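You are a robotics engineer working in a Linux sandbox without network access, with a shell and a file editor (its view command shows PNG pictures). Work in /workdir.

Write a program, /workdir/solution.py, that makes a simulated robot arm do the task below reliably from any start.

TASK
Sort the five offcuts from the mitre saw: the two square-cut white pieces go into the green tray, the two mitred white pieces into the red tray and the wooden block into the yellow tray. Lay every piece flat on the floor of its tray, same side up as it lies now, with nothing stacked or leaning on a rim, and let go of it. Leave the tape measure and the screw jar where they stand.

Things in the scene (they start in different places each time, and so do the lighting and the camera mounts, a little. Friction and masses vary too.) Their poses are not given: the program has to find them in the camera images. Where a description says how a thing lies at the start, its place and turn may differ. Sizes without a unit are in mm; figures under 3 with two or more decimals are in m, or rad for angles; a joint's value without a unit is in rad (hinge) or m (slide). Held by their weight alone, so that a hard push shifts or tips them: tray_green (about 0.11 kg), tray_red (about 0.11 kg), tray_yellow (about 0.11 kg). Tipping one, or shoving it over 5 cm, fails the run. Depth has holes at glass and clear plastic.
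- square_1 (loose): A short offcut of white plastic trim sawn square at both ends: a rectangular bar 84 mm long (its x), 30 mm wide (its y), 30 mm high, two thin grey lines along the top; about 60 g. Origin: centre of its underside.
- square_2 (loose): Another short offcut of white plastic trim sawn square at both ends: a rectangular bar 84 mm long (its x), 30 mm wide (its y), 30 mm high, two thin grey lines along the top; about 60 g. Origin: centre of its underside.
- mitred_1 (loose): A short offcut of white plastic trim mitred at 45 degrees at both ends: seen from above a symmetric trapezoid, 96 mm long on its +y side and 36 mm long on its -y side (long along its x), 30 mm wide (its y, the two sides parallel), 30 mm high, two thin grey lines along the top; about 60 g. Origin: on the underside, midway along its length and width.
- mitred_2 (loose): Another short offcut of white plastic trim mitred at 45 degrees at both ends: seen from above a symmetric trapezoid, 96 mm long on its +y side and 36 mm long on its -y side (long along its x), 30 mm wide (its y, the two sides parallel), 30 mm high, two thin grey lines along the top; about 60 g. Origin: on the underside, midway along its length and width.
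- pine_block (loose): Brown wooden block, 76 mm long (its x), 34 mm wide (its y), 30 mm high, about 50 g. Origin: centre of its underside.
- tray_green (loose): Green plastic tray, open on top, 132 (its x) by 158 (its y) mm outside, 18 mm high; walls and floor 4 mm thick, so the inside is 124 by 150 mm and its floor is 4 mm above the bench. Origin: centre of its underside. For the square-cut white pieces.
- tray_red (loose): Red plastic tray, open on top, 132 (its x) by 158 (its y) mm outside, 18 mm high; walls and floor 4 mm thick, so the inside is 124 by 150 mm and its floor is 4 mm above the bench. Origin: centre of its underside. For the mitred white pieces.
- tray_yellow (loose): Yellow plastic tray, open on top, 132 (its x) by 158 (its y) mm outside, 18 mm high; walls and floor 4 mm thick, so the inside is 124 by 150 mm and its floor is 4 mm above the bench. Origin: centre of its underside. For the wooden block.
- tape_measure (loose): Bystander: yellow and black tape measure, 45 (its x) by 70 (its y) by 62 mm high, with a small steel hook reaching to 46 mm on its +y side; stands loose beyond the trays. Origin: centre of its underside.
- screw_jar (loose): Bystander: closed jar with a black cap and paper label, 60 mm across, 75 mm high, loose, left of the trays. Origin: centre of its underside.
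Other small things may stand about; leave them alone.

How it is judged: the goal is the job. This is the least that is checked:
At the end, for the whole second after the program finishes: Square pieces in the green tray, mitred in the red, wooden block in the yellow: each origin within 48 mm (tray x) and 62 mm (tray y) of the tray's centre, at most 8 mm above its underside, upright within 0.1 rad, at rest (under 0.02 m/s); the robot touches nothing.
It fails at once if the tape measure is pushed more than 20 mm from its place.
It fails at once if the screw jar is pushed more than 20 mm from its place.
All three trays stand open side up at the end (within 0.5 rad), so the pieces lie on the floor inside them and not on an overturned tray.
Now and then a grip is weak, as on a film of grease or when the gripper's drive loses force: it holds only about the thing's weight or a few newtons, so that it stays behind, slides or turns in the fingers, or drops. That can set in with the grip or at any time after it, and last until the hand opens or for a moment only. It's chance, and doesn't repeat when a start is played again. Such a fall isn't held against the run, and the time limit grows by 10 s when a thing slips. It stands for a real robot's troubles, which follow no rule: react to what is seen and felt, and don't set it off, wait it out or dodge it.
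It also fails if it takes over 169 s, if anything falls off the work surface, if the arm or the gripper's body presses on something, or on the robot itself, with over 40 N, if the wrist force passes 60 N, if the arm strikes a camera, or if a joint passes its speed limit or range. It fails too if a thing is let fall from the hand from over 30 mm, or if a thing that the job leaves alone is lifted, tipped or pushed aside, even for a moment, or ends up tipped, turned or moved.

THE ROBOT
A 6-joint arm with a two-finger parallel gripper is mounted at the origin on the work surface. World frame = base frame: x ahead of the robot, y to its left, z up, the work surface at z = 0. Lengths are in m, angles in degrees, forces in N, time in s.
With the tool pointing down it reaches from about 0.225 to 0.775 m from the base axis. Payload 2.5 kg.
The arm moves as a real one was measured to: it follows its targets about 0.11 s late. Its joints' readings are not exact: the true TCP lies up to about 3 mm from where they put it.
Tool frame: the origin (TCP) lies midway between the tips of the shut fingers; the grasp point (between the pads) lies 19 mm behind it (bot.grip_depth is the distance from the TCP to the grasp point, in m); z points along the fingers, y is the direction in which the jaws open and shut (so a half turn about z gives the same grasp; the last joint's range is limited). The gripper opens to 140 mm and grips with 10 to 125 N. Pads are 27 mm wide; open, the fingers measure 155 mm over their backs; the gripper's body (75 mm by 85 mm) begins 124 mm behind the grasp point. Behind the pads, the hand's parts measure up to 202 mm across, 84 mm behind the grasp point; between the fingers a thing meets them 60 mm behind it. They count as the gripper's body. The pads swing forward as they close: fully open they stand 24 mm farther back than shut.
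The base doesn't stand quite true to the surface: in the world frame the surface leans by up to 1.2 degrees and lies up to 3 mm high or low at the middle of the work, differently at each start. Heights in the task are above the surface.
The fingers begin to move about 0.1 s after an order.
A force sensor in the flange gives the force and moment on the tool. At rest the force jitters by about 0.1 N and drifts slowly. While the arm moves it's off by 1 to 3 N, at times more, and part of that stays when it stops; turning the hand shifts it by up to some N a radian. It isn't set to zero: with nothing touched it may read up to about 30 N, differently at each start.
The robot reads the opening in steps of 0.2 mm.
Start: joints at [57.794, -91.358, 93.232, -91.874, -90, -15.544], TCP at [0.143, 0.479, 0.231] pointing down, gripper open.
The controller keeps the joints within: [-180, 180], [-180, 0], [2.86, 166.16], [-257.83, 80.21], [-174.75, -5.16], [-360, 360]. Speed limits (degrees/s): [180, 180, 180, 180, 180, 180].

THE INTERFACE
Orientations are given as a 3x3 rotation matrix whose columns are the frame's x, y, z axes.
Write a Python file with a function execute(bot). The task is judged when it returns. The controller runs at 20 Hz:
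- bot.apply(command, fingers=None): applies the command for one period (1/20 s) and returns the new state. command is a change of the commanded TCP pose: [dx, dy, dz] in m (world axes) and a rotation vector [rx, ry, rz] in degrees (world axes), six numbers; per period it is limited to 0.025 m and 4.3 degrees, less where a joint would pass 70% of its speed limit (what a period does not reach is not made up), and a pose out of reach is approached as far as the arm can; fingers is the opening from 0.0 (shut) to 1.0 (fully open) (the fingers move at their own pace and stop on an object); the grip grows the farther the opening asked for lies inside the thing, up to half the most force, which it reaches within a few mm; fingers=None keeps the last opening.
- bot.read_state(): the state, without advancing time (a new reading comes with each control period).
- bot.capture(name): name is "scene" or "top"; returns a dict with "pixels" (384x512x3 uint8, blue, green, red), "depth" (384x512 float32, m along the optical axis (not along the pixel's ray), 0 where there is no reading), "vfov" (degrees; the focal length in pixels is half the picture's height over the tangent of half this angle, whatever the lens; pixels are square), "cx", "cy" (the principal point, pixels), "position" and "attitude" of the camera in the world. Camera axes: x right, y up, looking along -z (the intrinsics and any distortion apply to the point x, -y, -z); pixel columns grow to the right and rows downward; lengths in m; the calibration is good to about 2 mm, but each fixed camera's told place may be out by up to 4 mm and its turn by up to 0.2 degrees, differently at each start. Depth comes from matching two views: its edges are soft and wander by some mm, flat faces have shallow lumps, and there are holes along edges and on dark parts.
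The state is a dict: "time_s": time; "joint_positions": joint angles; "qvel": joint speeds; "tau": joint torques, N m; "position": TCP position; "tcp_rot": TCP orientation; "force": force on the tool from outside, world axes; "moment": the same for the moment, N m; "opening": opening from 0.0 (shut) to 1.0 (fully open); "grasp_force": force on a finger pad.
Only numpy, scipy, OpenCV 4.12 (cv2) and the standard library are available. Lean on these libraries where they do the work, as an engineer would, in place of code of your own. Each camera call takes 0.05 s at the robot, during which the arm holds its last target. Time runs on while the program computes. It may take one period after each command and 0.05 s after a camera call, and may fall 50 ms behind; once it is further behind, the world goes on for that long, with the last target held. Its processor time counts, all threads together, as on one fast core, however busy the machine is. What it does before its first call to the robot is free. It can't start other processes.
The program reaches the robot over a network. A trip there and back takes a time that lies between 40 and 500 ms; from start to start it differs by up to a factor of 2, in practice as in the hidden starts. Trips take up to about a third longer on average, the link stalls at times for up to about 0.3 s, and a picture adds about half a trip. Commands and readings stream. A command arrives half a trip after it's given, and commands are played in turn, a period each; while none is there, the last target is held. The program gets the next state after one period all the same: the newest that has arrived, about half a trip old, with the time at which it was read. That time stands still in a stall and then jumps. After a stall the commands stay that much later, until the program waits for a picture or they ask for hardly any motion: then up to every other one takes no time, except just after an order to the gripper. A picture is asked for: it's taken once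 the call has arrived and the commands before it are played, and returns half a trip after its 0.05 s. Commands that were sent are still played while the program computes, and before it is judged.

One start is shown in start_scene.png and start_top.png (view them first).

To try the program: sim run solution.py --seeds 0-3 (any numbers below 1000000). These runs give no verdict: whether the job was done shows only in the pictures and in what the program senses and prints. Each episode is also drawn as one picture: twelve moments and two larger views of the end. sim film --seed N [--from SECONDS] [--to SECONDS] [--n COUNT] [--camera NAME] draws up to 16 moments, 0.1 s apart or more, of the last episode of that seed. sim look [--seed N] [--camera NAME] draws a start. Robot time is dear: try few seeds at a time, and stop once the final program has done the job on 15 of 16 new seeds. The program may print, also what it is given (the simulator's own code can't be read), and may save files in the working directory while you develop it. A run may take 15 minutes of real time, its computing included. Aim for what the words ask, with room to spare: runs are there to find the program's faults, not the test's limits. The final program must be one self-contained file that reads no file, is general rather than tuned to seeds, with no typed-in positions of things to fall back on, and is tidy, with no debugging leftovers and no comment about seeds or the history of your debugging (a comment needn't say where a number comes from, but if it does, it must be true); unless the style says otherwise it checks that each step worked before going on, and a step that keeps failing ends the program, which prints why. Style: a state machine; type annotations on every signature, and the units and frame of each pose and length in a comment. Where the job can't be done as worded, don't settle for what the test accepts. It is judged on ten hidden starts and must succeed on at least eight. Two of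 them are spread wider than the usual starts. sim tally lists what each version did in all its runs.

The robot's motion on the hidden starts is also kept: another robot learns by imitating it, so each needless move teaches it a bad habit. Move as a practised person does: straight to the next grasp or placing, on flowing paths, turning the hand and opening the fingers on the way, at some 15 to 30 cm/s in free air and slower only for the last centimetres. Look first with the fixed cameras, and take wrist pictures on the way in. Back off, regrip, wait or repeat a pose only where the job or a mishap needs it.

View /workdir/start_scene.png

View /workdir/start_top.png

```bash
cd /workdir; ls -la; sim --help; sim run --help; sim look --help; sim film --help; python3 -V; nproc
```

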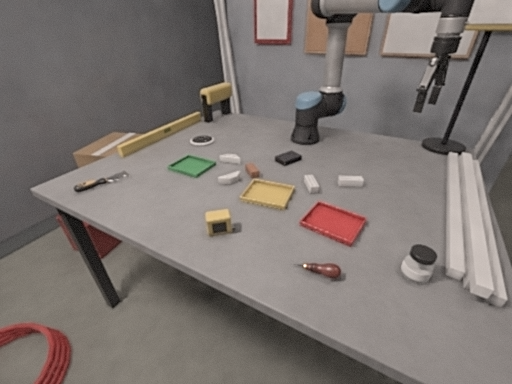

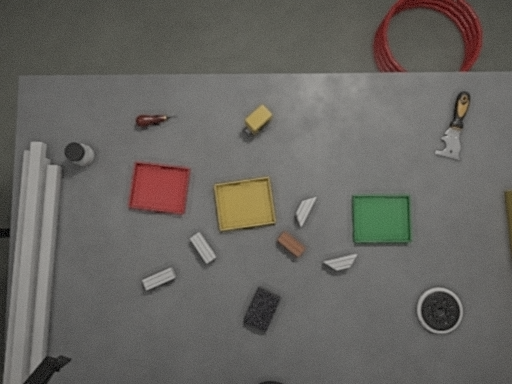

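```text
total 548
drwxr-xr-x  3 agent agent   4096 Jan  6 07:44 .
drwxr-xr-x 23 root  root    4096 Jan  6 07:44 ..
drwxr-xr-x  2 agent agent   4096 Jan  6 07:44 pics
-rw-r--r--  1 agent agent 269450 Jan  1  1970 start_scene.png
-rw-r--r--  1 agent agent 277070 Jan  1  1970 start_top.png
usage: sim [-h] {run,look,film,tally} ...

positional arguments:
  {run,look,film,tally}

options:
  -h, --help            show this help message and exit
usage: sim run [-h] [--seeds SEEDS] [--film] program

positional arguments:
  program

options:
  -h, --help     show this help message and exit
  --seeds SEEDS
  --film
usage: sim look [-h] [--seed SEED] [--camera CAMERA]

options:
  -h, --help       show this help message and exit
  --seed SEED
  --camera CAMERA
usage: sim film [-h] [--seed SEED] [--from START] [--to STOP] [--n N]
                [--camera CAMERA]

options:
  -h, --help       show this help message and exit
  --seed SEED
  --from START
  --to STOP
  --n N
  --camera CAMERA
Python 3.13.15
4
```

```bash
cd /workdir; mkdir -p data; cat > grab.py <<'E'
import numpy as np, pickle, time, os
def execute(bot):
    s=bot.read_state()
    print(s, [a for a in dir(bot) if not a.startswith('_')], bot.grip_depth)
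    out={'state':s,'top':[],'scene':[]}
    for i in range(3):
        for n in ('top','scene'):
            c=bot.capture(n); out[n].append(c)
            print(n,bot.read_state()['time_s'])
    for n in ('top','scene'):
        print({k:v for k,v in out[n][0].items() if k not in('pixels','depth')})
    k=len(os.listdir('/workdir/data'))
    pickle.dump(out,open(f'/workdir/data/g_{time.time_ns()}_{os.getpid()}.pkl','wb'))
E
sim run grab.py --seeds 0-1; ls data pics
```

```text
seed 0: ran (2.58 s)
  peaks (forces smoothed over 0.04 s; joint_speed as a share of its limit): {'wrist_N': 0.02, 'joint_speed': 0.0}
  printed:
    {'time_s': 0.0, 'joint_positions': array([ 57.79402361, -91.35812043,  93.23237997, -91.87378245,
           -90.00021046, -15.5454909 ]), 'qvel': array([ 0.01919161, -0.01575235, -0.03446893, -0.03070389, -0.01588785,
            0.01016559]), 'tau': array([ 3.15365359e-02, -2.28729563e+01, -2.36702856e+01, -2.66010827e+00,
           -1.65019008e-02,  1.58512933e-02]), 'position': array([0.14335527, 0.47901315, 0.23119296]), 'tcp_rot': array([[ 2.86699881e-01,  9.58020448e-01, -1.32984952e-06],
           [ 9.58020448e-01, -2.86699881e-01, -9.00330213e-06],
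           [-9.00661524e-06,  1.30722262e-06, -1.00000000e+00]]), 'force': array([  5.10052412,   9.27740401, -15.50610979]), 'moment': array([ 0.23475334, -0.30120092, -0.10234141]), 'grasp_force': 0.0, 'opening': 0.9995571428571428} ['PlanningError', 'apply', 'capture', 'grip_depth', 'read_state'] 0.0188
    top 0.1667
    scene 0.375
    top 0.5917
    scene 0.8083
    top 1.0167
    scene 1.2333
    {'vfov': 50.1907091049878, 'cx': 249.03071571811367, 'cy': 189.60018827177453, 'position': array([0.49498854, 0.01710724, 1.17325282]), 'attitude': array([[-0.00592663,  0.99543795, -0.09522687],
           [-0.99994305, -0.00674467, -0.0082709 ],
           [-0.00887544,  0.09517243,  0.99542123]])}
    {'vfov': 72.6875610893574, 'cx': 254.74692705424135, 'cy': 191.71364213919344, 'position': array([1.22530045, 0.40870622, 0.53080633]), 'attitude': array([[-0.51100198, -0.4786352 ,  0.71399252],
           [ 0.85941874, -0.3005508 ,  0.41360445],
           [ 0.01662538,  0.82497125,  0.56493011]])}
seed 1: ran (2.48 s)
  peaks (forces smoothed over 0.04 s; joint_speed as a share of its limit): {'wrist_N': 0.02, 'joint_speed': 0.0}
  printed:
    {'time_s': 0.0, 'joint_positions': array([ 57.79402361, -91.35812043,  93.23169242, -91.87378245,
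           -90.00021046, -15.5441158 ]), 'qvel': array([-0.01629719,  0.00427622, -0.04856365,  0.0060315 ,  0.03708536,
            0.04556725]), 'tau': array([-4.31287461e-01, -2.21059720e+01, -2.36999026e+01, -2.69038488e+00,
            1.38280247e-02,  3.69849067e-02]), 'position': array([0.14335756, 0.47901677, 0.23119886]), 'tcp_rot': array([[ 2.86722874e-01,  9.58013567e-01,  5.06572493e-06],
           [ 9.58013567e-01, -2.86722874e-01,  1.15034881e-06],
           [ 2.55450898e-06,  4.52320189e-06, -1.00000000e+00]]), 'force': array([ 1.23629277, -9.21931057, -4.00857503]), 'moment': array([-0.09687557,  0.03485339, -0.10019832]), 'grasp_force': 0.0, 'opening': 0.9995571428571428} ['PlanningError', 'apply', 'capture', 'grip_depth', 'read_state'] 0.0188
    top 0.15
    scene 0.3417
    top 0.5417
    scene 0.7333
    top 0.925
    scene 1.125
    {'vfov': 50.1907091049878, 'cx': 249.03071571811367, 'cy': 189.60018827177453, 'position': array([0.49845892, 0.04097785, 1.19566918]), 'attitude': array([[-0.0204944 ,  0.9959597 , -0.08743141],
           [-0.99978934, -0.02031811,  0.00290585],
           [ 0.00111767,  0.08747255,  0.9961663 ]])}
    {'vfov': 72.6875610893574, 'cx': 254.74692705424135, 'cy': 191.71364213919344, 'position': array([1.23544952, 0.39086781, 0.47826201]), 'attitude': array([[-0.47666301, -0.4585684 ,  0.75000493],
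           [ 0.87898966, -0.26125779,  0.39890043],
           [ 0.0130215 ,  0.84938766,  0.5276088 ]])}
2 run
data:
g_1799221545450176558_881.pkl
g_1799221545934811893_880.pkl

pics:
```

```bash
cd /workdir; sed -i 's/range(3)/range(2)/; /print/d' grab.py; python3 - <<'E'
s=open('/workdir/grab.py').read().replace("    for n in ('top','scene'):\n    k=","    k=")
open('/workdir/grab.py','w').write(s)
E
sim run grab.py --seeds 2-11 | tail -3; ls -la data pics; ls /workdir
cat > v.py <<'E'
import pickle,glob,cv2,numpy as np
fs=sorted(glob.glob('data/g_*.pkl'))
ims=[pickle.load(open(f,'rb'))['top'][0]['pixels'] for f in fs]
cv2.imwrite('m.png',np.vstack([np.hstack(ims[i:i+3]) for i in range(0,12,3)]))
E
python3 v.py
```

View /workdir/m.png

```text
seed 11: ran (2.38 s)
  peaks (forces smoothed over 0.04 s; joint_speed as a share of its limit): {'wrist_N': 0.02, 'joint_speed': 0.0}
10 run
data:
total 69944
drwxr-xr-x 2 agent agent    4096 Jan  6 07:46 .
drwxr-xr-x 4 agent agent    4096 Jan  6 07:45 ..
-rw-r--r-- 1 agent agent 8260215 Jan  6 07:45 g_1799221545450176558_881.pkl
-rw-r--r-- 1 agent agent 8260215 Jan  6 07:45 g_1799221545934811893_880.pkl
-rw-r--r-- 1 agent agent 5507109 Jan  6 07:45 g_1799221556808330265_1506.pkl
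-rw-r--r-- 1 agent agent 5507109 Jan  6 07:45 g_1799221556906230795_1504.pkl
-rw-r--r-- 1 agent agent 5507109 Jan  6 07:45 g_1799221556964011156_1500.pkl
-rw-r--r-- 1 agent agent 5507109 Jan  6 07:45 g_1799221557041850656_1503.pkl
-rw-r--r-- 1 agent agent 5507109 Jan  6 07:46 g_1799221561829516720_2304.pkl
-rw-r--r-- 1 agent agent 5507109 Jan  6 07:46 g_1799221562091526226_2307.pkl
-rw-r--r-- 1 agent agent 5507109 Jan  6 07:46 g_1799221562295908796_2310.pkl
-rw-r--r-- 1 agent agent 5507109 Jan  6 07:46 g_1799221562543910944_2301.pkl
-rw-r--r-- 1 agent agent 5507109 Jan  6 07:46 g_1799221566265598017_3104.pkl
-rw-r--r-- 1 agent agent 5507109 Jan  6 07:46 g_1799221567334672852_3101.pkl

pics:
total 8
drwxr-xr-x 2 agent agent 4096 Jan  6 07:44 .
drwxr-xr-x 4 agent agent 4096 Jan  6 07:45 ..
data
grab.py
pics
start_scene.png
start_top.png
```

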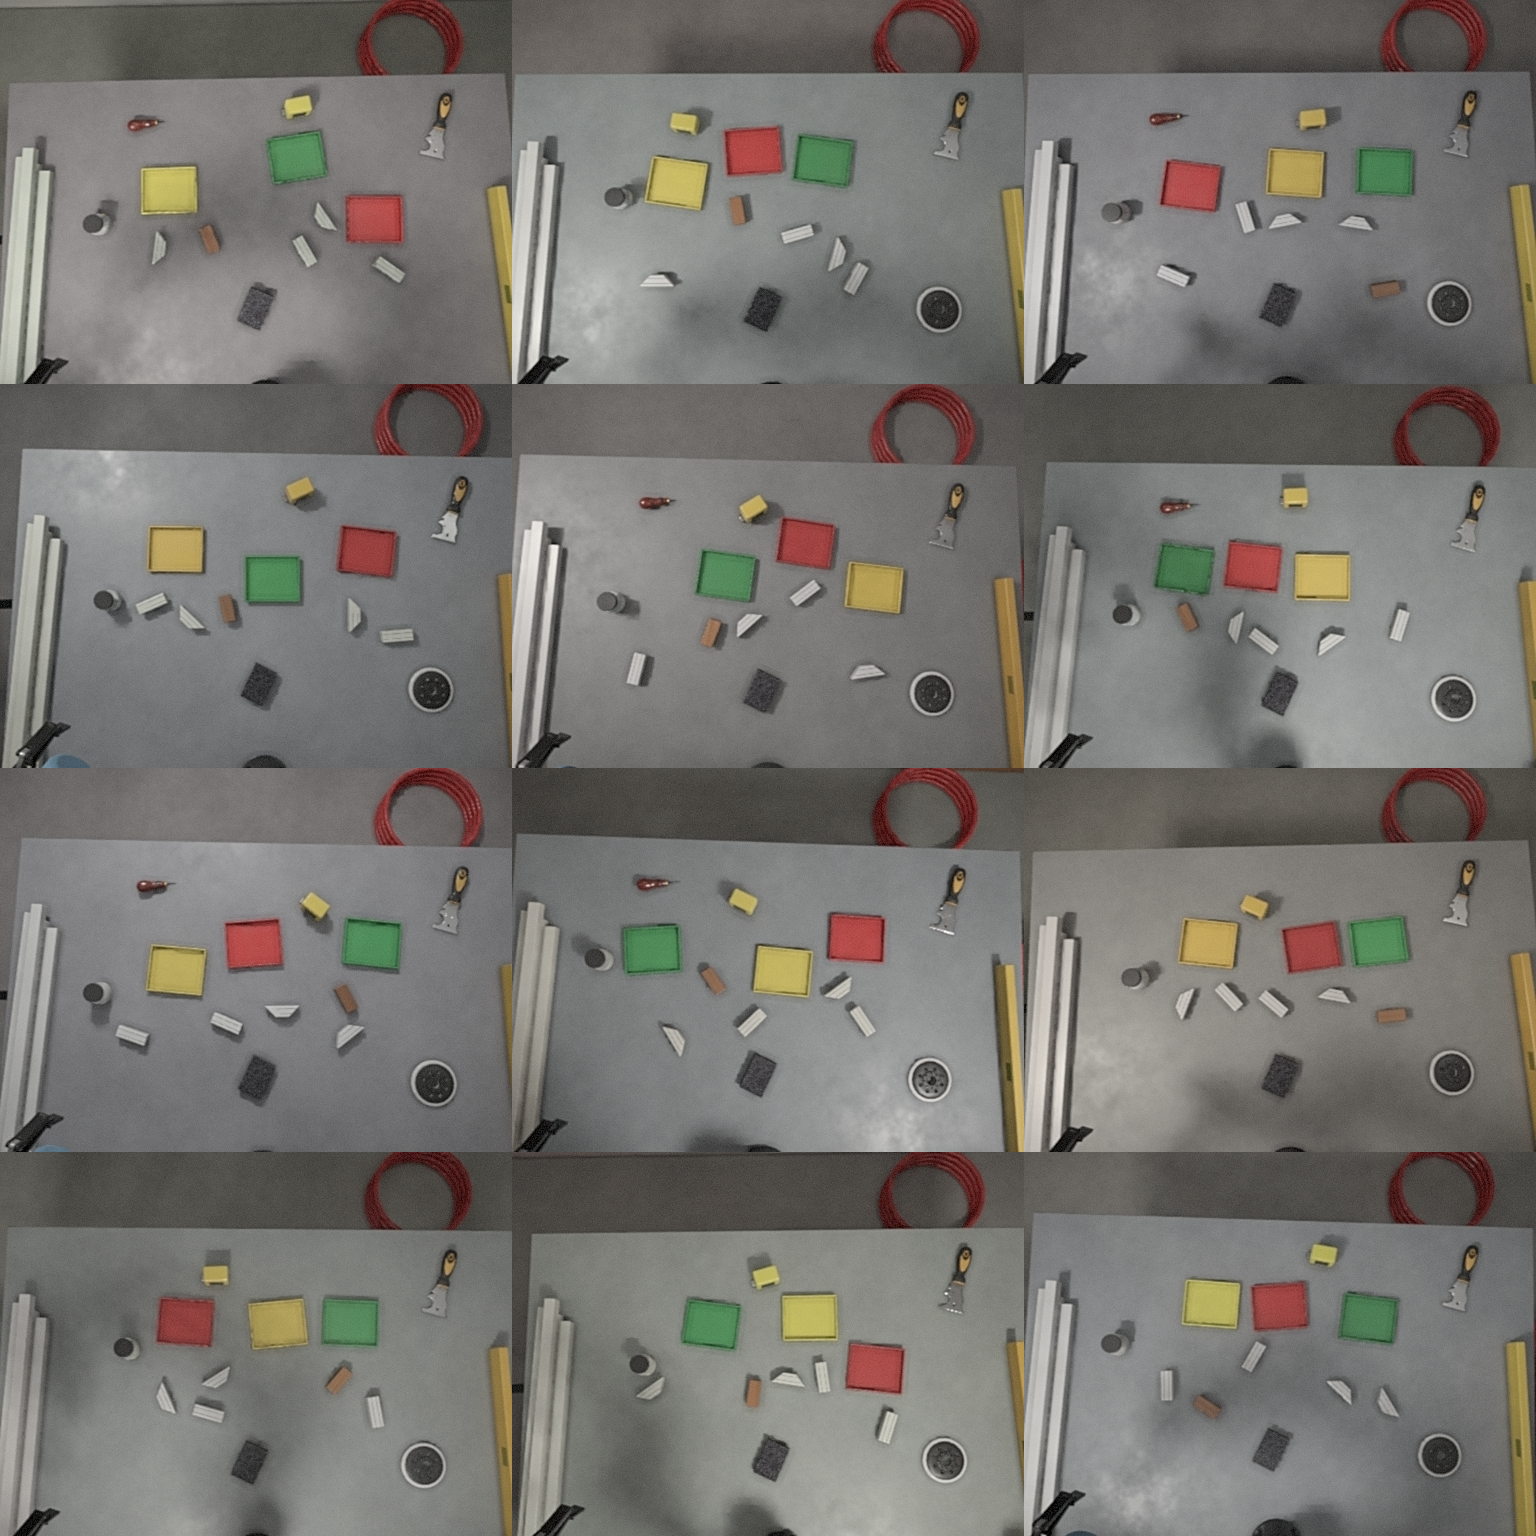

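```bash
cd /workdir; cat > v2.py <<'E'
import pickle,glob,cv2,numpy as np,sys
fs=sorted(glob.glob('data/g_*.pkl'))
def cloud(c):
    h,w=c['depth'].shape; f=h/2/np.tan(np.radians(c['vfov'])/2)
    u,v=np.meshgrid(np.arange(w),np.arange(h)); d=c['depth']
    P=np.stack([(u-c['cx'])/f*d,-(v-c['cy'])/f*d,-d],-1)
    return P@c['attitude'].T+c['position']
def plane(P,ok):
    m=ok&(abs(P[...,2])<.03)&(P[...,0]>.2)&(P[...,0]<.85)&(abs(P[...,1])<.5)
    Q=P[m];A=np.c_[Q[:,:2],np.ones(len(Q))];k=np.ones(len(Q),bool)
    for t in(.01,.005,.004,.003):
        co=np.linalg.lstsq(A[k],Q[k,2],rcond=None)[0];r=Q[:,2]-A@co;k=abs(r)<t
    return co,r[k].std()
if __name__=='__main__':
  for i,f in enumerate(fs):
    D=pickle.load(open(f,'rb'))
    rows=[]
    for n in('top','scene'):
        c=D[n][0];P=cloud(c);co,s=plane(P,c['depth']>0)
        print(i,n,np.degrees(co[:2]).round(2),round((co@[.5,0,1])*1e3,1),round(s*1e3,2), np.std((D[n][0]['depth']-D[n][1]['depth'])[200:260,200:300][(D[n][0]['depth']*D[n][1]['depth'])[200:260,200:300]>0]).round(4))
        H=P[...,2]-P[...,:2]@co[:2]-co[2]
        im=cv2.applyColorMap(np.clip((H+.01)/.055*255,0,255).astype('u1'),cv2.COLORMAP_TURBO);im[c['depth']==0]=0
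        sl=np.s_[80:320,80:440]
        rows.append(np.hstack([cv2.resize(x[sl],None,fx=2.6,fy=2.6,interpolation=cv2.INTER_NEAREST) for x in(c['pixels'],im)]))
    cv2.imwrite(f'h{i}.png',np.vstack(rows))
E
python3 v2.py
```

View /workdir/h10.png

```text
0 top [-1.08  0.08] -0.9 1.62 0.0038
0 scene [-1.05 -0.07] -1.0 1.47 0.0028
1 top [0.09 0.72] 2.7 1.62 0.0036
1 scene [-0.21  0.76] 6.3 1.48 0.0032
2 top [-0.04  1.  ] -0.1 1.62 0.0039
2 scene [-0.19  0.78] 2.7 1.47 0.0029
3 top [1.18 0.2 ] -0.3 1.63 0.0038
3 scene [1.1  0.23] -3.8 1.45 0.0027
4 top [0.31 0.75] 3.4 1.63 0.0036
4 scene [0.07 0.85] -4.0 1.47 0.0033
5 top [-0.64 -0.09] 4.3 1.63 0.0038
5 scene [-0.94 -0.28] 10.1 1.46 0.0029
6 top [0.76 0.91] -5.1 1.63 0.0037
6 scene [0.38 0.92] 2.8 1.44 0.0027
7 top [-0.42 -0.15] 3.3 1.63 0.0036
7 scene [-0.41 -0.25] 0.5 1.44 0.0034
8 top [-0.68 -0.39] 3.7 1.63 0.0039
8 scene [-0.74 -0.26] 1.6 1.45 0.0036
9 top [-0.76  0.12] 6.0 1.63 0.0038
9 scene [-0.77  0.26] 5.6 1.47 0.0028
10 top [ 0.29 -0.47] -4.6 1.64 0.004
10 scene [ 0.28 -0.42] -3.0 1.46 0.0029
11 top [-0.75  0.55] 0.8 1.63 0.0038
11 scene [-0.63  0.51] 2.8 1.45 0.0027
```

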